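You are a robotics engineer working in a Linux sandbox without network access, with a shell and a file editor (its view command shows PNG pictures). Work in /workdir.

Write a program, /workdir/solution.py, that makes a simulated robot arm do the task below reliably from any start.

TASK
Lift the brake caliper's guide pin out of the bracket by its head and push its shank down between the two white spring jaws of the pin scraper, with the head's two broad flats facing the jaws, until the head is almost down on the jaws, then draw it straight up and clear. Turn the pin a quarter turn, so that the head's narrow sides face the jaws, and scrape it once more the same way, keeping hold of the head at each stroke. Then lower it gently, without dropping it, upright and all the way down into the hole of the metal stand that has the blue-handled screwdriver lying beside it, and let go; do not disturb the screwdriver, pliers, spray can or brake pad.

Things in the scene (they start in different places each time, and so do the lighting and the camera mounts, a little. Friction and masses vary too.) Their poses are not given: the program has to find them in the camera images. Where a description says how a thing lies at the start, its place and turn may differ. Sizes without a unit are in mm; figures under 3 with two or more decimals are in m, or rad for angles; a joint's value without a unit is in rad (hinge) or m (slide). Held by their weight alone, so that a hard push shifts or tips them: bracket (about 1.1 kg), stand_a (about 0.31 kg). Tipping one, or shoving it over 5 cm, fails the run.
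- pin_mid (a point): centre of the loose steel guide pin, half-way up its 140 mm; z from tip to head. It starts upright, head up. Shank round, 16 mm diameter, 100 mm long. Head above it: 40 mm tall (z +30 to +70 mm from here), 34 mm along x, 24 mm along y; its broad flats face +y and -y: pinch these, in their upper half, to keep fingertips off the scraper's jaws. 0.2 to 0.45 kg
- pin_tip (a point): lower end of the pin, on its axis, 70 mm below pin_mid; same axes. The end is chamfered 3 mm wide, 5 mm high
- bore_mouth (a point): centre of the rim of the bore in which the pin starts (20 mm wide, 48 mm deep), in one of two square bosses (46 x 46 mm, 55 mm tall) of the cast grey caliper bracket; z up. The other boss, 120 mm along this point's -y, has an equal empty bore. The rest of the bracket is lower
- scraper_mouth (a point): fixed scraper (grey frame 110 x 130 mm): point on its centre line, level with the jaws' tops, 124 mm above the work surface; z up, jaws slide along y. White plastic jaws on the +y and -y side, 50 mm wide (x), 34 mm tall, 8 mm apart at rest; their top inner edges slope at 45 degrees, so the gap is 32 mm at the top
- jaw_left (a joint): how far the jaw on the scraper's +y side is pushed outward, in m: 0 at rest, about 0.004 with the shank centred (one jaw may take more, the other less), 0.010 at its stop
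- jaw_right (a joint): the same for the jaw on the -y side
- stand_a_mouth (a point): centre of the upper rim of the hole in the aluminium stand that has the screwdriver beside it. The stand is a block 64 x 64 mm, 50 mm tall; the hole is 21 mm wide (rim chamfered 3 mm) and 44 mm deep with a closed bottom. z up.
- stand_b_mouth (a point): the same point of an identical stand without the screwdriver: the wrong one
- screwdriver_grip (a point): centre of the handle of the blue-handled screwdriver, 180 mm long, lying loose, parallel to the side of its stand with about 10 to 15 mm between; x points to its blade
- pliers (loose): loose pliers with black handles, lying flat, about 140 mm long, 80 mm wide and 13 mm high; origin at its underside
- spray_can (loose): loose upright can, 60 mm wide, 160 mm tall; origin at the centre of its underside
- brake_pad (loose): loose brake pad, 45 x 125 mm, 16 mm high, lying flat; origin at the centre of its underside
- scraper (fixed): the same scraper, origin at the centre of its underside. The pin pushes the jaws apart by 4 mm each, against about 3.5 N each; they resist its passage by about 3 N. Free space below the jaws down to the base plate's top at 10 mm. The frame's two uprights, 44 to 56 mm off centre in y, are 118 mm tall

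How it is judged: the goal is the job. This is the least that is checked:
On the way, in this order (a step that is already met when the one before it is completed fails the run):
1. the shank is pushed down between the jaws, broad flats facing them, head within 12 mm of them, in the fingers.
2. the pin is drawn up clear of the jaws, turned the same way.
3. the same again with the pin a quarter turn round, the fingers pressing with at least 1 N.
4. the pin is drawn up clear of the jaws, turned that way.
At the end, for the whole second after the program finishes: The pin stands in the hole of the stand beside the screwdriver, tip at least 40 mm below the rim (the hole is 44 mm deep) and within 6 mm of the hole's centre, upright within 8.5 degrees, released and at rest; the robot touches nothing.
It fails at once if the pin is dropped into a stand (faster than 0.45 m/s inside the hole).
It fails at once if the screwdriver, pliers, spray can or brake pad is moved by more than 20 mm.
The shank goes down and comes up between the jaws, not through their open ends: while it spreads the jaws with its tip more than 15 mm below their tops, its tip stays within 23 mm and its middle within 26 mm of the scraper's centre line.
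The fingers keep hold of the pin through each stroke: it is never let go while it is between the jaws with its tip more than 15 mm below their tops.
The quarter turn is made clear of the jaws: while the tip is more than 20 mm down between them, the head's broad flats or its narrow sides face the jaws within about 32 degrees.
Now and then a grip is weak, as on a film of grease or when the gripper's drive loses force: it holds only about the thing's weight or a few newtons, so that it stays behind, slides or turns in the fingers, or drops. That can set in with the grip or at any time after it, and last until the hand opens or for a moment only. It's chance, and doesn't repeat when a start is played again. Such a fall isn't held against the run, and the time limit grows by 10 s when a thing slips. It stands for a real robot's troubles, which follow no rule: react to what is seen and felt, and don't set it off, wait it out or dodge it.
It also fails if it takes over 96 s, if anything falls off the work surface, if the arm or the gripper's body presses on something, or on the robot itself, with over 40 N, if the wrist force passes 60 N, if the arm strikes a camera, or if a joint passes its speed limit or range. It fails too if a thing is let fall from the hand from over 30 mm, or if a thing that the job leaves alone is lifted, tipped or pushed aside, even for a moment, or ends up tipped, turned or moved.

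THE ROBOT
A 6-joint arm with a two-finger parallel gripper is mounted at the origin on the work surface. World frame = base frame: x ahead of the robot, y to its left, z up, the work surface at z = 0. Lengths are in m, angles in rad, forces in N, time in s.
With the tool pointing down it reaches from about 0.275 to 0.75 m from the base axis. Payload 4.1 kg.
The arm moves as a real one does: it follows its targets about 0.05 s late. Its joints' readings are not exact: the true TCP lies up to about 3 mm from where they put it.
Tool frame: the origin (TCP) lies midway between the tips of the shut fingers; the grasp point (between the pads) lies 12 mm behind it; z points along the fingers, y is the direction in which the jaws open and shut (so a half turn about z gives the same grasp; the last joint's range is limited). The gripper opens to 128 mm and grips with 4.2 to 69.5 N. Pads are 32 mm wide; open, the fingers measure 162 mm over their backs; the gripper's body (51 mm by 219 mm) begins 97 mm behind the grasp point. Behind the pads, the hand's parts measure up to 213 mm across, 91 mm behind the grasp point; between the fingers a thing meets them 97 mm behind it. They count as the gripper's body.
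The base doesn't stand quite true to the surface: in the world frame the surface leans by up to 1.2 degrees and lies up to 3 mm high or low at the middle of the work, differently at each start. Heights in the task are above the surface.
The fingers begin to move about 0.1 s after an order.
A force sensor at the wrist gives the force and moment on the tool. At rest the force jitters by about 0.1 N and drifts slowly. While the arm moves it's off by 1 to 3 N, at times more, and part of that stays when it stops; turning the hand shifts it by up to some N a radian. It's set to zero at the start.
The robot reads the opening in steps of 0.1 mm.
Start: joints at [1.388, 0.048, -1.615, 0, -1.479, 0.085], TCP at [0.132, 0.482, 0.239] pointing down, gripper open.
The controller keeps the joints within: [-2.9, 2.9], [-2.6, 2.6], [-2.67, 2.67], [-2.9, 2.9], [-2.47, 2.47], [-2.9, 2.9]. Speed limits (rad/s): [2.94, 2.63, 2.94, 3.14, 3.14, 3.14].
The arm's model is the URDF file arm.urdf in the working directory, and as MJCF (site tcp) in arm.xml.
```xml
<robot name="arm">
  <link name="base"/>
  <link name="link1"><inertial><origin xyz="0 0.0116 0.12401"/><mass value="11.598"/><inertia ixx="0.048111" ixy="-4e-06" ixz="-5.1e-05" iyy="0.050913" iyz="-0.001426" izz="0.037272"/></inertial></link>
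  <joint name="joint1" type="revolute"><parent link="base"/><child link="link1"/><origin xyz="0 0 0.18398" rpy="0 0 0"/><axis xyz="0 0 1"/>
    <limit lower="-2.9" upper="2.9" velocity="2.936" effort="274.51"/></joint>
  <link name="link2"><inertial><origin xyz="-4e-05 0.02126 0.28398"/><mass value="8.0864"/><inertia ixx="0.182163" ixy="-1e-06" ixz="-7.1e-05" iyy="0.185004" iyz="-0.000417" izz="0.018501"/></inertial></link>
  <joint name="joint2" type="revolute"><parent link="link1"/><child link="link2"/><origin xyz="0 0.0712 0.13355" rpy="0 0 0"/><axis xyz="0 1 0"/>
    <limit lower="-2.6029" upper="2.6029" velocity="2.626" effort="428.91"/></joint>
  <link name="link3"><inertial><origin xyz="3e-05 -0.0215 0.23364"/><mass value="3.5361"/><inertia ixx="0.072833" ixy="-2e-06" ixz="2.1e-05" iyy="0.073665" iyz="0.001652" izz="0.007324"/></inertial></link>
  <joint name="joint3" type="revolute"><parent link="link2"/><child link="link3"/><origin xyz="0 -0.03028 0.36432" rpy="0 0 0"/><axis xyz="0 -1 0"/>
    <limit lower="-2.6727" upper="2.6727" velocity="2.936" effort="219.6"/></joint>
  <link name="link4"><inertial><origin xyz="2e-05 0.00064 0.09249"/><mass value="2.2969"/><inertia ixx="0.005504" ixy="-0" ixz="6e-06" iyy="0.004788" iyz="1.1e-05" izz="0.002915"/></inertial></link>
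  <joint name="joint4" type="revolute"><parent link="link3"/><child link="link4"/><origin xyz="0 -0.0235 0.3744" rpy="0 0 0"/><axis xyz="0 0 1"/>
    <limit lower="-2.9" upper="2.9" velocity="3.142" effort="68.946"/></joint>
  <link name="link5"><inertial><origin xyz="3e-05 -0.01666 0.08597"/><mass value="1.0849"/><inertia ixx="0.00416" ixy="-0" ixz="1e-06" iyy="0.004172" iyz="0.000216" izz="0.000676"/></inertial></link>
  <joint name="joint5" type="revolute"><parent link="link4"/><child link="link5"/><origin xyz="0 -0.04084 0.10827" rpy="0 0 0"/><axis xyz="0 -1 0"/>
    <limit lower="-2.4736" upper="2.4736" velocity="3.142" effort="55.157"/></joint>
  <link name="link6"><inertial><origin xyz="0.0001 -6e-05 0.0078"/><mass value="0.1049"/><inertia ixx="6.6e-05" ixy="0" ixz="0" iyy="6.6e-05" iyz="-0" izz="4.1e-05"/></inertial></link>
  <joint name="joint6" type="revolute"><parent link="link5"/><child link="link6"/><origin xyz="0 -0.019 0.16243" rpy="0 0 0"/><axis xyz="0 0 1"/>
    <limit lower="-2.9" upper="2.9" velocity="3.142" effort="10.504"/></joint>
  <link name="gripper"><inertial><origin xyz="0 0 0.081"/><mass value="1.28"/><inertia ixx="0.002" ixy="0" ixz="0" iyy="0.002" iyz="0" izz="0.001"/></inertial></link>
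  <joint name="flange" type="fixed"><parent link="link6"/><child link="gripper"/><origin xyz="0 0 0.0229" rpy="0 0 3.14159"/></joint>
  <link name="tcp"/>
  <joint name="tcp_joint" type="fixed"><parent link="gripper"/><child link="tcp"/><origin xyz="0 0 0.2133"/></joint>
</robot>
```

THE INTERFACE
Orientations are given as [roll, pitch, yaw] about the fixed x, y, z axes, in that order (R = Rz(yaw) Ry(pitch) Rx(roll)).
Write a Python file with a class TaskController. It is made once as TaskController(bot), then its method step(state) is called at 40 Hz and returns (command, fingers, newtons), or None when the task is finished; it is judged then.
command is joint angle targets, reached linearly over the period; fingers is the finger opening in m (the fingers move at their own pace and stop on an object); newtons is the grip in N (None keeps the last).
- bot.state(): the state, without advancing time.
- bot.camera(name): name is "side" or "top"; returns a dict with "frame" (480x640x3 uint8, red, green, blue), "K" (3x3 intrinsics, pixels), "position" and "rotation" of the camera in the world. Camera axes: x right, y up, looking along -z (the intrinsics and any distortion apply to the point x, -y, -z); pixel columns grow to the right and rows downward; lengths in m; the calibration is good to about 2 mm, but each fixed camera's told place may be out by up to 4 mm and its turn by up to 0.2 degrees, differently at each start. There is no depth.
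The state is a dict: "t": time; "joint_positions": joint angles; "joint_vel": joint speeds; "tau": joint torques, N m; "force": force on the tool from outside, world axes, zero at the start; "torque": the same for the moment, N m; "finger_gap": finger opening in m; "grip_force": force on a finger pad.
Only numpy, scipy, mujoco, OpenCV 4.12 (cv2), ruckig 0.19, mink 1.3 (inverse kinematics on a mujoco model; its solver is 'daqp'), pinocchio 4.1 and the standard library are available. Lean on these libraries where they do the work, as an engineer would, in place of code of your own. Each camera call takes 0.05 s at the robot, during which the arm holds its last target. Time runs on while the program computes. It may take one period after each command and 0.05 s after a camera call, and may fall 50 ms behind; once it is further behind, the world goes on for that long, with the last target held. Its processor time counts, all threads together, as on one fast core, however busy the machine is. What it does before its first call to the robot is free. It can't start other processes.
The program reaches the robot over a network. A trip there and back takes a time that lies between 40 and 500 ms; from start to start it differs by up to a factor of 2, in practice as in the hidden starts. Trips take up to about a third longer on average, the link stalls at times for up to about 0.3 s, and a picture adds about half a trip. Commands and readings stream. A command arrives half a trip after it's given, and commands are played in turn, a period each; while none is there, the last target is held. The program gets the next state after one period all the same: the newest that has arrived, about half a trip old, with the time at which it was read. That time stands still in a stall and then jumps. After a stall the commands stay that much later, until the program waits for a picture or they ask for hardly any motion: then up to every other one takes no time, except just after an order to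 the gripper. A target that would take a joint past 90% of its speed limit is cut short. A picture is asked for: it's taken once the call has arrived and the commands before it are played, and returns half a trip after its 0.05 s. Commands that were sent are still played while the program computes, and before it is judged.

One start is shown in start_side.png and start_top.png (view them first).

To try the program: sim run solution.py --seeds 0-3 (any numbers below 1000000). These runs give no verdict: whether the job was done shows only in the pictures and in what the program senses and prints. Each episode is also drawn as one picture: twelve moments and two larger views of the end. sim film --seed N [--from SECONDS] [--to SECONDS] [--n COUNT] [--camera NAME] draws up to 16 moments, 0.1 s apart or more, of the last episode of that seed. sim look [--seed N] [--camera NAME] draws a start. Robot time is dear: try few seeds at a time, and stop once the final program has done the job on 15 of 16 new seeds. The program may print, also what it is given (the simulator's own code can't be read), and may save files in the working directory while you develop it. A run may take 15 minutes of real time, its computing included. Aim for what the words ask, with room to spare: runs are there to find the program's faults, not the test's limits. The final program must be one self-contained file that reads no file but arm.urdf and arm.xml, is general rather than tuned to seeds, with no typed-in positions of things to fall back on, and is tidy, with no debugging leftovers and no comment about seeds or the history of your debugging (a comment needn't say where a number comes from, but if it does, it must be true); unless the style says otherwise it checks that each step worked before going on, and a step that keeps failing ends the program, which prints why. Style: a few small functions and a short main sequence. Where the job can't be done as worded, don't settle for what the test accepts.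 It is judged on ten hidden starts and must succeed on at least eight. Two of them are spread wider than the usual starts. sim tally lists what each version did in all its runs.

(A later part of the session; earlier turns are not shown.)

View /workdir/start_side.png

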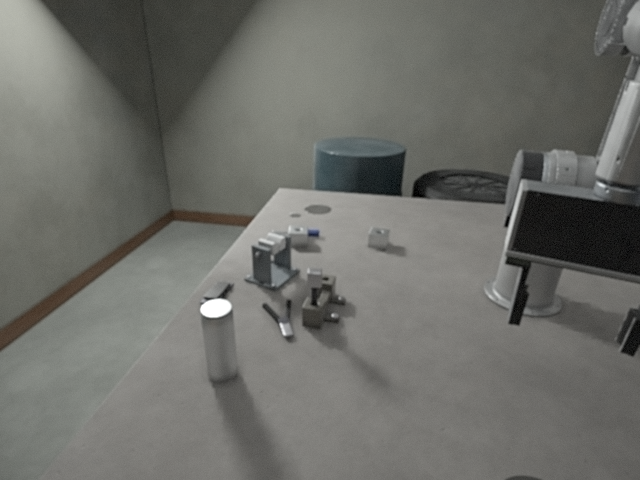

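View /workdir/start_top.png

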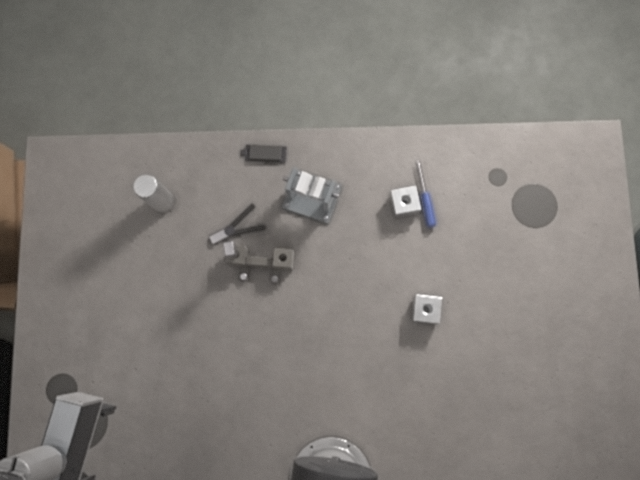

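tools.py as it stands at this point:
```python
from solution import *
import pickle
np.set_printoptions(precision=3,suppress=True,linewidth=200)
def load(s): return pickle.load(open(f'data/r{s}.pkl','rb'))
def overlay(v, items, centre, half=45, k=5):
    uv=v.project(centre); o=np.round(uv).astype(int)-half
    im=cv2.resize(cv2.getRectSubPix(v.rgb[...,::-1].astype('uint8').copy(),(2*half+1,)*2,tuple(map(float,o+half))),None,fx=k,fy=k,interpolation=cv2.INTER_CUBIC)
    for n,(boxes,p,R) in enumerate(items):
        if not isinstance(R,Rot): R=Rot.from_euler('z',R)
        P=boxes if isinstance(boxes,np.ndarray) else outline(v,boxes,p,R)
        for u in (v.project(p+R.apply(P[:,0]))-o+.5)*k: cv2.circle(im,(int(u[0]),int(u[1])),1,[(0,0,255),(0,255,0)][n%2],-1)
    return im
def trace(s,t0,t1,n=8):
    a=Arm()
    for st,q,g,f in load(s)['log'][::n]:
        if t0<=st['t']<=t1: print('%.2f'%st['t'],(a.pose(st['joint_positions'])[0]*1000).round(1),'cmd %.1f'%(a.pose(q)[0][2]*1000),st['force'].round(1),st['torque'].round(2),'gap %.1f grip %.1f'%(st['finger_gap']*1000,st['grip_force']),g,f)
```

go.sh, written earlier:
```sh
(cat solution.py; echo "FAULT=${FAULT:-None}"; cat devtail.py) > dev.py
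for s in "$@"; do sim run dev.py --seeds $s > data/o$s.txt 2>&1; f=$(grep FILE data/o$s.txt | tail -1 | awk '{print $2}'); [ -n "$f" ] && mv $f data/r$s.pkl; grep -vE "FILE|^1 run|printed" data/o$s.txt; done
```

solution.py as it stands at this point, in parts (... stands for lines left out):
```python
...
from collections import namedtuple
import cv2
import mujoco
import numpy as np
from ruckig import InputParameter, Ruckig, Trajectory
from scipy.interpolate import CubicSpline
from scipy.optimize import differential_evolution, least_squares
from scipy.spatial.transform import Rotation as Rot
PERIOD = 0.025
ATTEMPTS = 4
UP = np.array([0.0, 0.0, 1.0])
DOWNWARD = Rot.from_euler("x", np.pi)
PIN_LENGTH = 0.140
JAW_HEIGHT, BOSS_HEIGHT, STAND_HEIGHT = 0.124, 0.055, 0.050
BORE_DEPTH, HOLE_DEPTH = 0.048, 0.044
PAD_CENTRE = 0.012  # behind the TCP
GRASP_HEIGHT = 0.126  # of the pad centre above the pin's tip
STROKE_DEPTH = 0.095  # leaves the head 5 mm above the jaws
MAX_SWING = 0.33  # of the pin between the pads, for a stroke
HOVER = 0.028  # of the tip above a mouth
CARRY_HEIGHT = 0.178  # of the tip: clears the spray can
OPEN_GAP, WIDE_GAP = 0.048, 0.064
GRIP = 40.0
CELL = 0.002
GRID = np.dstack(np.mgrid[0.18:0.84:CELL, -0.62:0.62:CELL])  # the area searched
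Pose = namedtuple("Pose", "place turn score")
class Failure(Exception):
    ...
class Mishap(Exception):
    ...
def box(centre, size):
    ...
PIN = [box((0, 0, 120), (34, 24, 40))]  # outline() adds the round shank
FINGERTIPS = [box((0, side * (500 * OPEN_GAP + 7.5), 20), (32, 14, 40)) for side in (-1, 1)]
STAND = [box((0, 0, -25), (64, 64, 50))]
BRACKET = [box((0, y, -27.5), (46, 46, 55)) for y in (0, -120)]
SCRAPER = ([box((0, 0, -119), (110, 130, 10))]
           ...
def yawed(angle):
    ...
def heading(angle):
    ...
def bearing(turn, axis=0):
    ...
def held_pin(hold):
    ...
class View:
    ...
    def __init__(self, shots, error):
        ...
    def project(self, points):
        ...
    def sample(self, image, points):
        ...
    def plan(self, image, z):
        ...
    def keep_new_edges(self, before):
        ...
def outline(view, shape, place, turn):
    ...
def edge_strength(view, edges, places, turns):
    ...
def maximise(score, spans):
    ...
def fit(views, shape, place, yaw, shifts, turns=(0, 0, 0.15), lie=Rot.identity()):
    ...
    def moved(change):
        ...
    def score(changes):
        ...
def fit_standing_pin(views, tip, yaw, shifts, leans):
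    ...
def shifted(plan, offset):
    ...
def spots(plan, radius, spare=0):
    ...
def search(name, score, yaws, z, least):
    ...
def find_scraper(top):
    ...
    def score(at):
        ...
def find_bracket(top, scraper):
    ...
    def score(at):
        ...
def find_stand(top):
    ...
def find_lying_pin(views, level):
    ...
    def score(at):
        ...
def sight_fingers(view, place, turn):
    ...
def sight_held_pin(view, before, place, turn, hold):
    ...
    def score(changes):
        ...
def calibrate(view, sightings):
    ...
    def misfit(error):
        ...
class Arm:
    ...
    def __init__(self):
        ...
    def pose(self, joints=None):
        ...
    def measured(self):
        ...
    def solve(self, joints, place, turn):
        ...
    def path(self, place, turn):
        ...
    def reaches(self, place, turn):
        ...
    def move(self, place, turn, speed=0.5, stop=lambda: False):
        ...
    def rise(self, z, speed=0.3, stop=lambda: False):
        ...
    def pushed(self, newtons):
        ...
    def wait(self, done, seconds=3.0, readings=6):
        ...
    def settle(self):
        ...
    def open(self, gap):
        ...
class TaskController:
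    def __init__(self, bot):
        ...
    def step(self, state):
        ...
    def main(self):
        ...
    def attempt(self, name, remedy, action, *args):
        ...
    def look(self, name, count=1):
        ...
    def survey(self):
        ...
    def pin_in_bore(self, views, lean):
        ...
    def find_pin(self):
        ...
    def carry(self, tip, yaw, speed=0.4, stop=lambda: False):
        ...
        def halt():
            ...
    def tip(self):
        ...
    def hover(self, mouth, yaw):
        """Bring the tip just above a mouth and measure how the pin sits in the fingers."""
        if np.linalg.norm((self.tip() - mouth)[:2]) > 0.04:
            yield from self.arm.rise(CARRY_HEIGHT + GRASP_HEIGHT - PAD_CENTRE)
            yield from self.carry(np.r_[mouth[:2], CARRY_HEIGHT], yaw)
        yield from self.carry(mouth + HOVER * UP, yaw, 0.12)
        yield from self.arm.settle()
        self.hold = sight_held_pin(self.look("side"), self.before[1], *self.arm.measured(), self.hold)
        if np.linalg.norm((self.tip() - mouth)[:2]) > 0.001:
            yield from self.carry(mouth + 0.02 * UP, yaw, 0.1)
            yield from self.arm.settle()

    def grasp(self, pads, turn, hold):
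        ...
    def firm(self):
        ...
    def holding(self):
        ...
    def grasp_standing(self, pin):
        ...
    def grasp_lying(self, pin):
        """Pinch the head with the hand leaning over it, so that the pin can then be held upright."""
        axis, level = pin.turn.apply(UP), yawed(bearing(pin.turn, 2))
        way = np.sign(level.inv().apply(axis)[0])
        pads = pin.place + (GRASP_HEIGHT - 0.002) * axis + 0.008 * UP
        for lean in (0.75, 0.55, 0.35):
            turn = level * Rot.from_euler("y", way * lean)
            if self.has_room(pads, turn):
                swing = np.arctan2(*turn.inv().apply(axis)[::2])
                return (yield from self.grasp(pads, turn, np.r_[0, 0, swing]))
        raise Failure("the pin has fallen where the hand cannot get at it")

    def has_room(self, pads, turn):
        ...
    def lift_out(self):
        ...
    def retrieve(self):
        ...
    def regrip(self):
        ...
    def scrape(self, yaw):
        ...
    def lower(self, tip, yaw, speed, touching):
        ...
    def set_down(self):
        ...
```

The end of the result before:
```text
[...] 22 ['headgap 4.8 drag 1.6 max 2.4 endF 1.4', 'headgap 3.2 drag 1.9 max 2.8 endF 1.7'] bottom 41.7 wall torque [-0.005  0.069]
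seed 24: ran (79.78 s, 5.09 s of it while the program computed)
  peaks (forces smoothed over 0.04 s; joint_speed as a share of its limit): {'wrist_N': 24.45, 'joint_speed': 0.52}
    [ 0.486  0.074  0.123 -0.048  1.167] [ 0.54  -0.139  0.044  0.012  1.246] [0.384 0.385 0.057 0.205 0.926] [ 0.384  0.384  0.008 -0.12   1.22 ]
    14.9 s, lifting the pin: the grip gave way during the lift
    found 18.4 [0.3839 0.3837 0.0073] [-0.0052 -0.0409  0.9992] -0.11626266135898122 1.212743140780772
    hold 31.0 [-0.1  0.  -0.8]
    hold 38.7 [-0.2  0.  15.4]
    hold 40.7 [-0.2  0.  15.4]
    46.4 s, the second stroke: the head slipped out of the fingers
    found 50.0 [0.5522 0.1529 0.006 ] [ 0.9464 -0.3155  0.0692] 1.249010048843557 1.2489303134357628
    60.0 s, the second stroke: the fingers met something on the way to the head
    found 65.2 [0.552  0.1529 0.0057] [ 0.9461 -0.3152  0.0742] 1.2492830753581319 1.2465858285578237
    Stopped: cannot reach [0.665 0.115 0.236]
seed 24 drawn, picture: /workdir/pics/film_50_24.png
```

```bash
cd /workdir; python3 -c "
from tools import *
trace(24,12.8,15,6);trace(24,45.5,46.6,6);trace(24,57.5,61,5)"; sim film --seed 24 --from 56 --to 61 --n 4
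```

View /workdir/pics/film_50_24.png

```text
12.89 [383.4 381.2 134.3] cmd 123.1 [-0.8  1.1 -0.3] [-0.   -0.01 -0.02] gap 48.0 grip 0.0 0.048 40.0
13.02 [383.3 381.1 128.2] cmd 122.0 [-0.1  0.3 -1. ] [-0.01  0.   -0.02] gap 48.0 grip 0.0 0.048 40.0
13.18 [383.4 381.2 123.4] cmd 122.0 [-0.   0.4  0.1] [ 0.   -0.01 -0.02] gap 48.0 grip 0.0 0.048 40.0
13.32 [383.5 381.3 122.1] cmd 122.0 [ 0.3  0.1 -0.1] [ 0.01  0.   -0.02] gap 48.0 grip 0.0 0.048 40.0
13.50 [383.6 381.4 122.1] cmd 122.0 [0.2 0.4 0.3] [ 0.01  0.02 -0.01] gap 48.0 grip 0.0 0.048 40.0
13.64 [383.6 381.4 122.1] cmd 122.0 [0.3 0.4 0.3] [ 0.02  0.02 -0.02] gap 48.0 grip 0.0 0.0 40.0
13.78 [383.6 381.4 122. ] cmd 122.0 [0.3 0.4 0.2] [ 0.    0.01 -0.01] gap 48.0 grip 0.0 0.0 40.0
13.95 [383.6 381.4 122. ] cmd 122.0 [0.2 0.3 0.2] [ 0.01  0.   -0.  ] gap 45.6 grip 0.0 0.0 40.0
14.11 [383.7 381.4 122. ] cmd 122.0 [ 0.1 -0.1  1.1] [-0.12  0.05 -0.01] gap 24.1 grip 39.1 0.0 40.0
14.26 [383.8 381.5 122.1] cmd 122.0 [ 0.1  8.9 -1.5] [ 2.26 -0.04 -0.02] gap 24.0 grip 40.0 0.0 40.0
14.37 [383.9 381.7 122. ] cmd 122.0 [0.5 1.3 0.2] [ 0.28 -0.05 -0.02] gap 24.0 grip 5.8 0.0 40.0
14.51 [383.8 381.6 122. ] cmd 122.0 [ 0.5  1.5 -0. ] [ 0.29 -0.04 -0.02] gap 24.1 grip 5.6 0.0 40.0
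14.70 [383.7 381.4 122. ] cmd 122.0 [ 0.6  1.4 -0. ] [ 0.3  -0.04 -0.02] gap 24.1 grip 5.6 0.0 40.0
14.84 [383.6 381.4 122. ] cmd 122.0 [ 0.4  1.4 -0.1] [ 0.32 -0.04 -0.02] gap 24.1 grip 5.6 0.0 40.0
14.99 [383.6 381.4 122. ] cmd 122.0 [ 0.6  1.4 -0. ] [ 0.31 -0.03 -0.02] gap 24.1 grip 5.6 0.0 40.0
45.62 [486.3  74.7 176.9] cmd 213.8 [ 0.1  0.5 -4.2] [ 0.04 -0.05 -0.01] gap 23.8 grip 40.0 0.0 40.0
45.78 [486.4  74.7 193.8] cmd 231.7 [ 2.2  0.1 -4.9] [-0.08 -0.1  -0.01] gap 23.8 grip 40.0 0.0 40.0
45.92 [486.   74.6 210.3] cmd 247.6 [ 0.2 -0.1 -4.2] [-0.1   0.03 -0.01] gap 23.8 grip 40.0 0.0 40.0
46.07 [486.6  74.5 228.1] cmd 258.4 [ 0.3 -0.4 -3.3] [-0.06  0.   -0.  ] gap 23.8 grip 40.0 0.0 40.0
46.23 [486.9  74.6 245.9] cmd 263.8 [-0.6 -0.1 -2.8] [-0.01  0.01 -0.01] gap 23.8 grip 40.0 0.0 40.0
46.34 [486.9  74.6 255.5] cmd 264.9 [-0.3 -0.  -0.5] [-0.03  0.02 -0.  ] gap 24.3 grip 0.0 0.0 40.0
46.52 [487.   74.6 262.7] cmd 264.9 [ 0.1  0.7 -0. ] [ 0.01 -0.03 -0.01] gap 29.8 grip 0.0 0.0 40.0
57.57 [665.5 115.2 156.9] cmd 137.0 [0.6 0.7 1. ] [-0.13 -0.41 -0.04] gap 64.1 grip 0.0 0.064 40.0
57.68 [665.5 115.1 149.7] cmd 129.5 [ 0.2 -0.1 -0.2] [-0.13 -0.39 -0.02] gap 64.1 grip 0.0 0.064 40.0
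57.82 [665.6 115.1 141.4] cmd 122.0 [ 0.6  0.1 -0.2] [-0.14 -0.41 -0.03] gap 64.1 grip 0.0 0.064 40.0
57.93 [665.6 115.1 134.5] cmd 114.5 [0.1 1.2 0.4] [-0.14 -0.42 -0.04] gap 64.1 grip 0.0 0.064 40.0
58.07 [665.6 115.1 126.6] cmd 107.0 [-0.1  0.8 -0.7] [-0.14 -0.41 -0.03] gap 64.1 grip 0.0 0.064 40.0
58.17 [665.7 115.1 120.3] cmd 99.5 [0.1 0.9 0.3] [-0.13 -0.41 -0.02] gap 64.1 grip 0.0 0.064 40.0
58.29 [665.8 115.1 113.8] cmd 92.1 [0.  0.7 0.4] [-0.13 -0.39 -0.04] gap 64.1 grip 0.0 0.064 40.0
58.44 [665.9 115.1 104.9] cmd 84.6 [ 0.1 -0.2 -0.8] [-0.14 -0.42 -0.04] gap 64.1 grip 0.0 0.064 40.0
58.58 [665.7 115.   96.4] cmd 77.1 [1.1 0.7 0.1] [-0.16 -0.4  -0.03] gap 64.1 grip 0.0 0.064 40.0
58.67 [665.6 115.1  90.1] cmd 69.6 [ 0.6  0.8 -0.5] [-0.14 -0.41 -0.03] gap 64.1 grip 0.0 0.064 40.0
58.80 [665.6 115.1  82.6] cmd 62.1 [-0.3  0.9  0.1] [-0.14 -0.41 -0.02] gap 64.1 grip 0.0 0.064 40.0
58.94 [665.7 115.   74.2] cmd 54.6 [ 0.4  1.1 -0.8] [-0.14 -0.41 -0.04] gap 64.1 grip 0.0 0.064 40.0
59.06 [665.6 115.1  67.2] cmd 47.1 [ 1.   1.1 -0.2] [-0.15 -0.41 -0.02] gap 64.1 grip 0.0 0.064 40.0
59.19 [665.7 115.   59.2] cmd 39.6 [-0.1  1.   0.5] [-0.14 -0.39 -0.02] gap 64.1 grip 0.0 0.064 40.0
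59.30 [665.6 115.   52.7] cmd 32.1 [ 0.7  0.9 -0.2] [-0.14 -0.42 -0.04] gap 64.1 grip 0.0 0.064 40.0
59.41 [665.6 115.1  46.2] cmd 24.8 [ 1.4  0.3 -0.4] [-0.13 -0.4  -0.03] gap 64.1 grip 0.0 0.064 40.0
59.56 [665.7 115.   37.2] cmd 18.7 [ 0.2  0.8 -0. ] [-0.15 -0.42 -0.03] gap 64.1 grip 0.0 0.064 40.0
59.68 [665.6 115.   29.7] cmd 14.5 [-0.2  0.5  1.1] [-0.14 -0.43 -0.03] gap 64.1 grip 0.0 0.064 40.0
59.82 [665.5 115.   22. ] cmd 12.1 [-0.3 -0.3  0.1] [-0.15 -0.42 -0.01] gap 64.1 grip 0.0 0.064 40.0
59.95 [665.3 115.   16.1] cmd 11.4 [ 0.6 -0.1  0.5] [-0.05 -0.3  -0.01] gap 64.1 grip 0.8 0.064 40.0
60.07 [665.2 115.   14.6] cmd 11.4 [-0.9 -1.  20.7] [0.96 1.36 0.15] gap 63.9 grip 9.6 0.064 40.0
60.19 [665.3 115.   14.5] cmd 11.4 [-3.6 -1.5 21.7] [0.87 2.   0.36] gap 63.9 grip 9.6 0.064 40.0
60.31 [665.3 115.   14.5] cmd 11.4 [-3.6 -1.7 22.6] [0.9  2.08 0.38] gap 63.9 grip 9.9 0.064 40.0
60.44 [665.3 115.   14.5] cmd 11.4 [-3.6 -1.6 22.4] [0.9  2.08 0.38] gap 63.9 grip 9.9 0.064 40.0
60.55 [665.4 115.   14.5] cmd 11.4 [-3.6 -1.6 22.5] [0.91 2.09 0.37] gap 63.9 grip 9.9 0.064 40.0
60.68 [665.3 115.   14.5] cmd 12.4 [-3.6 -1.7 22.5] [0.9  2.09 0.38] gap 63.9 grip 9.9 0.064 40.0
60.81 [665.3 115.   14.5] cmd 19.1 [-3.6 -1.6 22.5] [0.91 2.1  0.37] gap 63.9 grip 9.9 0.064 40.0
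60.94 [665.4 115.   14.5] cmd 35.1 [-3.7 -1.6 22.5] [0.9  2.07 0.38] gap 63.9 grip 9.9 0.064 40.0
picture: /workdir/pics/part_0_24.png
```

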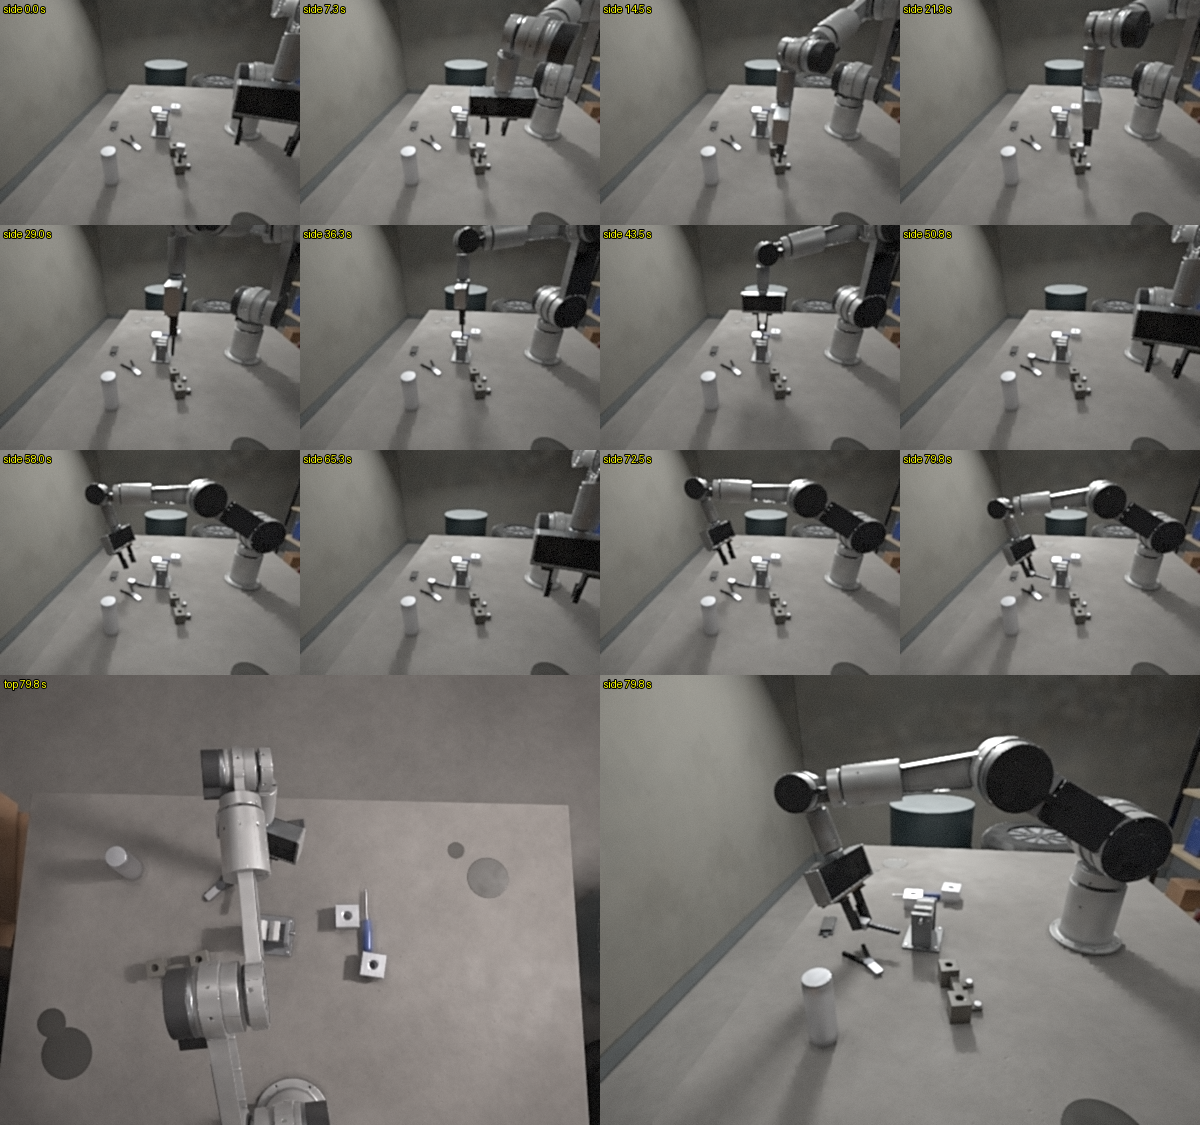

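```bash
cd /workdir; python3 - <<'E'
s=open('solution.py').read()
def rep(a,b):
    global s
    assert a in s,a
    s=s.replace(a,b)
rep('''            yield from self.arm.rise(CARRY_HEIGHT + GRASP_HEIGHT - PAD_CENTRE)
''','''            place, turn = self.arm.pose()
            place[2] = CARRY_HEIGHT + GRASP_HEIGHT - PAD_CENTRE
            yield from self.arm.move(place, yawed(turn.as_euler("xyz")[2]), 0.3)
''')
rep("* axis + 0.008 * UP","* axis + 0.011 * UP")
rep("0.095  # leaves the head 5 mm","0.094  # leaves the head 6 mm")
open('solution.py','w').write(s)
E
FAULT="(2,7.3,0.5,0.03,5)" bash go.sh 24; sed -n '1,/^class TaskController/p' solution.py
```

```text
seed 24: ran (44.95 s, 2.76 s of it while the program computed)
  peaks (forces smoothed over 0.04 s; joint_speed as a share of its limit): {'wrist_N': 4.87, 'joint_speed': 0.52}
    [ 0.486  0.074  0.123 -0.048  1.167] [ 0.54  -0.139  0.044  0.012  1.246] [0.384 0.385 0.057 0.205 0.926] [ 0.384  0.384  0.008 -0.12   1.22 ]
    hold 20.5 [ 0.1  0.  -1. ]
    hold 28.1 [-0.   0.  16.4]
    hold 30.2 [-0.   0.  16.4]
    36.3 s, the second stroke: the pin cannot be seen in the fingers
    found 40.2 [ 0.6866 -0.0502  0.002 ] [0.2943 0.9511 0.0941] -0.30018497234981734 1.2948226777470948
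    Stopped: cannot reach [0.721 0.062 0.188]
seed 24 drawn, picture: /workdir/pics/film_51_24.png
"""Scrape a brake caliper's guide pin twice and stand it beside the screwdriver.

Things are found roughly in the top picture, then fitted as boxes to the edges in both pictures,
after the cameras have been calibrated on the robot's own fingertips. Motions are generators
that set the next command at each yield.
"""
from collections import namedtuple

import cv2
import mujoco
import numpy as np
from ruckig import InputParameter, Ruckig, Trajectory
from scipy.interpolate import CubicSpline
from scipy.optimize import differential_evolution, least_squares
from scipy.spatial.transform import Rotation as Rot

PERIOD = 0.025
ATTEMPTS = 4
UP = np.array([0.0, 0.0, 1.0])
DOWNWARD = Rot.from_euler("x", np.pi)
PIN_LENGTH = 0.140
JAW_HEIGHT, BOSS_HEIGHT, STAND_HEIGHT = 0.124, 0.055, 0.050
BORE_DEPTH, HOLE_DEPTH = 0.048, 0.044
PAD_CENTRE = 0.012  # behind the TCP
GRASP_HEIGHT = 0.126  # of the pad centre above the pin's tip
STROKE_DEPTH = 0.094  # leaves the head 6 mm above the jaws
MAX_SWING = 0.33  # of the pin between the pads, for a stroke
HOVER = 0.028  # of the tip above a mouth
CARRY_HEIGHT = 0.178  # of the tip: clears the spray can
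OPEN_GAP, WIDE_GAP = 0.048, 0.064
GRIP = 40.0
CELL = 0.002
GRID = np.dstack(np.mgrid[0.18:0.84:CELL, -0.62:0.62:CELL])  # the area searched

Pose = namedtuple("Pose", "place turn score")


class Failure(Exception):
    """The job cannot go on."""


class Mishap(Exception):
    """A step went wrong and should be tried again with a fresh grip."""


def box(centre, size):
    """Lowest and highest corner, in m, of a box given in mm."""
    return (np.array(centre) + np.outer([-0.5, 0.5], size)) / 1000


# Origins: the pin's tip, the TCP, and otherwise the mouth that takes the pin.
PIN = [box((0, 0, 120), (34, 24, 40))]  # outline() adds the round shank
FINGERTIPS = [box((0, side * (500 * OPEN_GAP + 7.5), 20), (32, 14, 40)) for side in (-1, 1)]
STAND = [box((0, 0, -25), (64, 64, 50))]
BRACKET = [box((0, y, -27.5), (46, 46, 55)) for y in (0, -120)]
SCRAPER = ([box((0, 0, -119), (110, 130, 10))]
           + [box((0, y, -60), (60, 12, 108)) for y in (-50, 50)]
           + [box((0, y, -17), (50, 12, 34)) for y in (-22, 22)])


def yawed(angle):
    return Rot.from_euler("z", angle)


def heading(angle):
    return np.array([np.cos(angle), np.sin(angle)])


def bearing(turn, axis=0):
    """Direction of one of a frame's axes as a line seen from above, within a quarter turn of x."""
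    x, y, _ = turn.as_matrix()[:, axis]
    return (np.arctan2(y, x) + np.pi / 2) % np.pi - np.pi / 2


def held_pin(hold):
    """Tip and turn of the pin in the hand. A hold is (shift across the pads, slide out of them, swing)."""
    shift, slide, swing = np.moveaxis(hold[..., None], -2, 0)
    turn = Rot.from_rotvec(swing * [0, 1, 0])
    return shift * [1, 0, 0] + PAD_CENTRE * UP - turn.apply((GRASP_HEIGHT + slide) * UP), turn


# ---------------------------------------------------------------- seeing

class View:
    """The mean of some pictures from one camera, with that camera's pinhole model."""

    def __init__(self, shots, error):
        self.rgb = np.mean([shot["frame"] for shot in shots], 0, dtype=np.float32)
        light = self.rgb.mean(2) + 10
        self.grey = np.log(light)
        self.slope = np.dstack([cv2.Sobel(light, -1, *order, scale=1 / 8) for order in ((1, 0), (0, 1))])
        self.slope /= cv2.blur(light, (25, 25))[..., None]
        self.K, self.place = shots[0]["K"], shots[0]["position"]
        self.turn = Rot.from_euler("xyz", shots[0]["rotation"])
        self.error = error  # shift and rotation vector that correct the told camera pose

    def project(self, points):
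        axes = (Rot.from_rotvec(self.error[3:]) * self.turn).as_matrix() * [1, -1, -1]
        rays = (points - self.place - self.error[:3]) @ (axes @ self.K.T)
        return rays[..., :2] / rays[..., 2:]

    def sample(self, image, points):
        pixels = self.project(points).astype(np.float32)
        return cv2.remap(image, pixels, None, cv2.INTER_LINEAR, borderMode=cv2.BORDER_REPLICATE)

    def plan(self, image, z):
        """The image laid out on GRID at height z."""
        return self.sample(image, np.insert(GRID, 2, z, axis=2))

    def keep_new_edges(self, before):
        change, size = (np.linalg.norm(s, axis=2, keepdims=True) for s in (self.slope - before.slope, self.slope))
        self.slope *= (change / (size + 0.005)).clip(0, 1) ** 2


def outline(view, shape, place, turn):
    """Rows of (point, direction), in the shape's frame, along the edges that the view can see."""
    eye, rows = turn.inv().apply(view.place - place), []
    for corners in shape:
        for axis in range(3):
            ticks = list(corners.T)
            ticks[axis] = np.linspace(*ticks[axis], int(np.ptp(ticks[axis]) / 0.004) + 2)[1:-1]
            rows += [(point, np.eye(3)[axis]) for point in np.stack(np.meshgrid(*ticks), -1).reshape(-1, 3)]
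    if shape is PIN:
        flank = 0.008 * np.cross(UP, eye) / np.linalg.norm(eye[:2])
        rows += [(z * UP + side * flank, UP) for z in np.arange(0.005, 0.1, 0.004) for side in (-1, 1)]
    edges = np.array(rows)
    hits = (np.array(shape)[:, :, None] - edges[:, 0]) / (eye - edges[:, 0])
    return edges[~(hits.max(1).min(-1) > hits.min(1).max(-1).clip(0) + 1e-4).any(0)]


def edge_strength(view, edges, places, turns):
    """For each pose, the mean contrast across the edges where the view would show them."""
    axes = turns.as_matrix().swapaxes(-1, -2)
    points = places[:, None] + edges[:, 0] @ axes
    along = view.project(points + 0.001 * edges[:, 1] @ axes) - view.project(points)
    length = np.linalg.norm(along, axis=-1)
    slope = view.sample(view.slope, points)
    across = np.abs(slope[..., 0] * along[..., 1] - slope[..., 1] * along[..., 0]) / length
    return np.average(np.log1p(across / 0.05), 1, length)


def maximise(score, spans):
    best = differential_evolution(lambda x: -score(x.T), [(-span, span) for span in spans],
                                  popsize=72 // np.count_nonzero(spans), maxiter=45, tol=1e-3,
                                  vectorized=True, updating="deferred", polish=False, seed=0)
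    return best.x, -best.fun


def fit(views, shape, place, yaw, shifts, turns=(0, 0, 0.15), lie=Rot.identity()):
    """The Pose that best explains the edges, within shifts and turns along the axes of a yawed guess."""
    outlines = [outline(view, shape, place, yawed(yaw) * lie) for view in views]

    def moved(change):
        return place + yawed(yaw).apply(change[..., :3]), yawed(yaw) * Rot.from_rotvec(change[..., 3:]) * lie

    def score(changes):
        return np.mean([edge_strength(view, edges, *moved(changes)) for view, edges in zip(views, outlines)], 0)
    change, strength = maximise(score, [*shifts, *turns])
    return Pose(*moved(change), strength)


def fit_standing_pin(views, tip, yaw, shifts, leans):
    """Fit a pin that is about upright, with its head turned any way."""
    return max((fit(views, PIN, tip, yaw, shifts, (*leans, 0.45), yawed(k * np.pi / 4)) for k in range(4)),
               key=lambda pose: pose.score)


def shifted(plan, offset):
    move = np.c_[np.eye(2), -offset[::-1] / CELL]
    return cv2.warpAffine(plan, move, plan.shape[::-1], flags=cv2.INTER_NEAREST, borderMode=cv2.BORDER_REPLICATE)


def spots(plan, radius, spare=0):
    """How much brighter each cell is than all but `spare` of twelve points around it."""
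    smooth = cv2.GaussianBlur(plan, (0, 0), 1.2)
    ring = np.sort([shifted(smooth, radius * heading(k * np.pi / 6)) for k in range(12)], 0)
    return (cv2.GaussianBlur(plan, (0, 0), radius / CELL / 4) - ring[-1 - spare]).clip(0)


def search(name, score, yaws, z, least):
    """Best (place, yaw) for score(at, yaw), where at(plan, x, y) reads a plan in the thing's frame."""
    best = (least, None, None)
    for yaw in yaws:
        scores = score(lambda plan, x, y: shifted(plan, x * heading(yaw) + y * heading(yaw + np.pi / 2)))
        if scores.max() > best[0]:
            best = (scores.max(), np.r_[GRID.reshape(-1, 2)[scores.argmax()], z], yaw)
    if best[1] is None:
        raise Failure(f"cannot see the {name}")
    return best[1:]


def find_scraper(top):
    """Two white bars with darkness between and around them."""
    plan = cv2.GaussianBlur(top.plan(top.grey, JAW_HEIGHT), (0, 0), 1)

    def score(at):
        white = np.min([at(plan, x, y) for x in (-0.018, 0, 0.018) for y in (-0.021, 0.021)], 0)
        gap = np.max([at(plan, x, 0) for x in (-0.018, 0, 0.018)], 0)
        sides = np.mean([at(plan, x, y) for x in (-0.018, 0, 0.018) for y in (-0.035, 0.035)], 0)
        ends = np.mean([at(plan, x, y) for x in (-0.033, 0.033) for y in (-0.021, 0.021)], 0)
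        return (white - [gap, sides, ends]).clip(0).prod(0)
    return search("scraper", score, np.radians(range(-90, 90, 6)), JAW_HEIGHT, 0.005)


def find_bracket(top, scraper):
    """The dark empty bore, two bright bolts and the pin's bright head."""
    free = np.linalg.norm(GRID - scraper[:2], axis=-1) > 0.075
    bore = spots(-top.plan(top.grey, BOSS_HEIGHT), 0.016) * free
    bolt = spots(top.plan(top.grey, 0.020), 0.013, 4).clip(0, 0.3) * free + 0.02
    head = spots(top.plan(top.grey, 0.147), 0.026, 5).clip(0, 0.3) + 0.02

    def score(at):
        return head * at(bore, 0, -0.12) * at(bolt, -0.051, -0.02) * at(bolt, -0.051, -0.1)
    return search("bracket", score, np.radians(range(-180, 180, 4)), BOSS_HEIGHT, 1e-4)


def find_stand(top):
    """The dark hole that lies alongside the screwdriver, between its blue handle and its tip."""
    red, green, blue = top.plan(top.rgb, 0.012).transpose(2, 0, 1)
    count, labels, stats, _ = cv2.connectedComponentsWithStats(np.uint8(blue > 1.25 * np.maximum(red, green) + 5))
    if count < 2:
        raise Failure("cannot see the screwdriver")
    handle = GRID[labels == 1 + stats[1:, cv2.CC_STAT_AREA].argmax()]
    centre = handle.mean(0)
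    axes = np.linalg.svd(handle - centre, full_matrices=False)[2]
    along, across = ((GRID - centre) @ axes.T).transpose(2, 0, 1)
    alongside = 0
    for way in (-1, 1):
        strip = centre + way * np.dstack(np.mgrid[0.055:0.12:CELL, -0.012:0.013:CELL]) @ axes
        profile = np.median(top.sample(top.grey, np.insert(strip, 2, 0.01, axis=2)), 0)
        blade = np.abs(2 * profile[3:-3] - profile[:-6] - profile[6:]).max()
        alongside += blade * (np.abs(way * along - 0.045) < 0.055)
    scores = spots(-top.plan(top.grey, STAND_HEIGHT), 0.02) * alongside * (np.abs(np.abs(across) - 0.058) < 0.014)
    return search("screwdriver's stand", lambda at: scores, [np.arctan2(axes[0, 1], axes[0, 0])], STAND_HEIGHT, 0.01)


def find_lying_pin(views, level):
    """Fit a pin to the likeliest pair of long parallel edges, whichever way round and side up it lies."""
    plan = cv2.GaussianBlur(views[0].plan(np.linalg.norm(views[0].slope, axis=2), level), (0, 0), 1).clip(0, 0.1)

    def score(at):
        return sum(np.minimum(at(plan, x, -0.008), at(plan, x, 0.008)) for x in np.linspace(-0.04, 0.04, 7))
    middle, yaw = search("pin", score, np.radians(range(0, 180, 5)), level + 0.008, 0)
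    return max((fit(views, PIN, middle - 0.05 * np.r_[heading(way), 0], way, (0.025, 0.012, 0.005), (0, 0.06, 0.15),
                    Rot.from_euler("zy", [roll, 1.5])) for way in (yaw, yaw + np.pi) for roll in (0, np.pi / 2)),
               key=lambda pose: pose.score)


def sight_fingers(view, place, turn):
    """The pixel at which the view shows the TCP, from the outline of the open fingers."""
    edges = outline(view, FINGERTIPS, place, turn)
    edges = edges[edges[:, 0, 2] < 0.025]
    plane = view.turn.as_matrix().T[:2]
    shift, strength = maximise(lambda x: edge_strength(view, edges, place + x @ plane, turn), (0.016, 0.016))
    if strength < 0.7:
        raise Failure("cannot see the fingers to calibrate a camera")
    return view.project(place + shift @ plane)


def sight_held_pin(view, before, place, turn, hold):
    """Measure the hold from the shank: a dark bar that the picture from before lacks."""
    dark = 1 - np.exp(view.grey - before.grey).clip(0, 1.3)
    aside = np.cross(UP, view.place - place) / np.linalg.norm((view.place - place)[:2])
    probes = [(h, w, 1 if abs(w) < 8 else -1) for h in range(8, 80, 6) for w in (-13, -10, -6, -3, 3, 6, 10, 13)]
    probes += [(h, w, 2 * np.sign(h)) for h in (-7, -4.5, -2, 2, 4.5, 7) for w in (-3, 0, 3)]
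    heights, widths, weights = np.transpose(probes) * [[0.001], [0.001], [0.015]]
    face_on = abs(turn.apply([1, 0, 0]) @ aside) > 0.6  # otherwise only the slide shows
    spans = (0.01 * face_on, 0.06, 0.4 * face_on)

    def score(changes):
        tips, swings = held_pin(hold + changes)
        points = (place + turn.apply(tips))[:, None] + heights[:, None] * (turn * swings).apply(UP)[:, None]
        return view.sample(dark, points + np.outer(widths, aside)) @ weights - np.abs(changes) @ [2, 1, 0.2]
    change, contrast = maximise(score, spans)
    if contrast < 0.04:
        raise Mishap("the pin cannot be seen in the fingers")
    change[1] -= change[1].clip(-0.002, 0.002)  # a slide this small is within the measuring error
    return hold + change


def calibrate(view, sightings):
    """Correct the camera's pose so that each known place falls on the pixel where it was seen."""
    places, pixels = map(np.array, zip(*sightings))

    def misfit(error):
        view.error = error
        return np.r_[(view.project(places) - pixels).ravel() / 0.3, error / np.repeat([0.0025, 0.002], 3)]
    view.error = least_squares(misfit, np.zeros(6), x_scale=0.002).x


# ---------------------------------------------------------------- moving

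class Arm:
    """Kinematics, the current command and the latest readings."""

    def __init__(self):
        self.model = mujoco.MjModel.from_xml_path("arm.xml")
        self.data = mujoco.MjData(self.model)
        self.state = self.joints = self.lag = None
        self.gap = OPEN_GAP

    def pose(self, joints=None):
        """TCP place and hand turn (no turn: pointing down, opening along y), by default as commanded."""
        self.data.qpos[:] = self.joints if joints is None else joints
        mujoco.mj_kinematics(self.model, self.data)
        return self.data.site_xpos[0].copy(), Rot.from_matrix(self.data.site_xmat[0].reshape(3, 3)) * DOWNWARD

    def measured(self):
        return self.pose(self.state["joint_positions"])

    def solve(self, joints, place, turn):
        jacobian = np.zeros((6, 6))
        for _ in range(12):
            at, turned = self.pose(joints)
            miss = np.r_[place - at, (turn * turned.inv()).as_rotvec()]
            if np.abs(miss).max() < 1e-5 and (np.abs(joints) < self.model.jnt_range[:, 1] - 0.03).all():
                return joints
            mujoco.mj_comPos(self.model, self.data)
            mujoco.mj_jacSite(self.model, self.data, jacobian[:3], jacobian[3:], 0)
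            joints = joints + np.linalg.solve(jacobian, miss).clip(-0.2, 0.2)
        raise Failure(f"cannot reach {place.round(3)}")

    def path(self, place, turn):
        """Joint angles, over 0..1, from the commanded pose: even in radius, height and angle about the base."""
        start, turned = self.pose()
        twist = (turn * turned.inv()).as_rotvec()
        ends = [(np.hypot(x, y), np.arctan2(y, x), z) for x, y, z in (start, place)]
        shares, path = np.linspace(0, 1, 17), [self.joints]
        for share, (radius, angle, z) in zip(shares[1:], np.linspace(*ends, len(shares))[1:]):
            waypoint = np.r_[radius * heading(angle), z]
            path.append(self.solve(path[-1], waypoint, Rot.from_rotvec(share * twist) * turned))
        return CubicSpline(shares, path)

    def reaches(self, place, turn):
        try:
            self.path(place, turn)
        except Failure:
            return False
        return True

    def move(self, place, turn, speed=0.5, stop=lambda: False):
        """Move the TCP to a pose; return True if stop() ended the move early."""
        path = self.path(place, turn)
        length, sweep = np.linalg.norm(place - self.pose()[0]) + 1e-4, np.abs(path(path.x, 1)).max() + 1e-4
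        goal, timing = InputParameter(1), Trajectory(1)
        goal.target_position = [1.0]
        goal.max_velocity = [min(speed / length, 1.6 / sweep)]
        goal.max_acceleration = [min(2.0 * max(speed, 0.03) / length, 4.0 / sweep)]
        goal.max_jerk = [5 * goal.max_acceleration[0]]
        Ruckig(1).calculate(goal, timing)
        for t in np.arange(0, timing.duration, PERIOD) + PERIOD:
            if stop():
                return True
            self.joints = path(timing.at_time(t)[0][0])
            yield
        return False

    def rise(self, z, speed=0.3, stop=lambda: False):
        place, turn = self.pose()
        yield from self.move(np.r_[place[:2], max(z, place[2])], turn, speed, stop)

    def pushed(self, newtons):
        """A test for whether the upward force on the tool has since grown by that much."""
        rest = self.state["force"][2]
        return lambda: self.state["force"][2] - rest > newtons

    def wait(self, done, seconds=3.0, readings=6):
        """Hold until done() has been true in that many fresh readings in a row; return whether it was."""
        times = set()
        for _ in range(int(seconds / PERIOD)):
            yield
            times = times | {self.state["t"]} if done() else set()
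            if len(times) >= readings:
                return True
        return False

    def settle(self):
        """Hold until the readings show the arm at rest after the last command."""
        yield from range(int(self.lag / PERIOD))
        yield from self.wait(lambda: np.abs(self.state["joint_vel"]).max() < 0.012
                             and np.abs(self.state["joint_positions"] - self.joints).max() < 0.012)

    def open(self, gap):
        self.gap = gap
        if not (yield from self.wait(lambda: self.state["finger_gap"] > gap - 0.003)):
            raise Failure("the fingers do not open")


# ---------------------------------------------------------------- the job

class TaskController:
```

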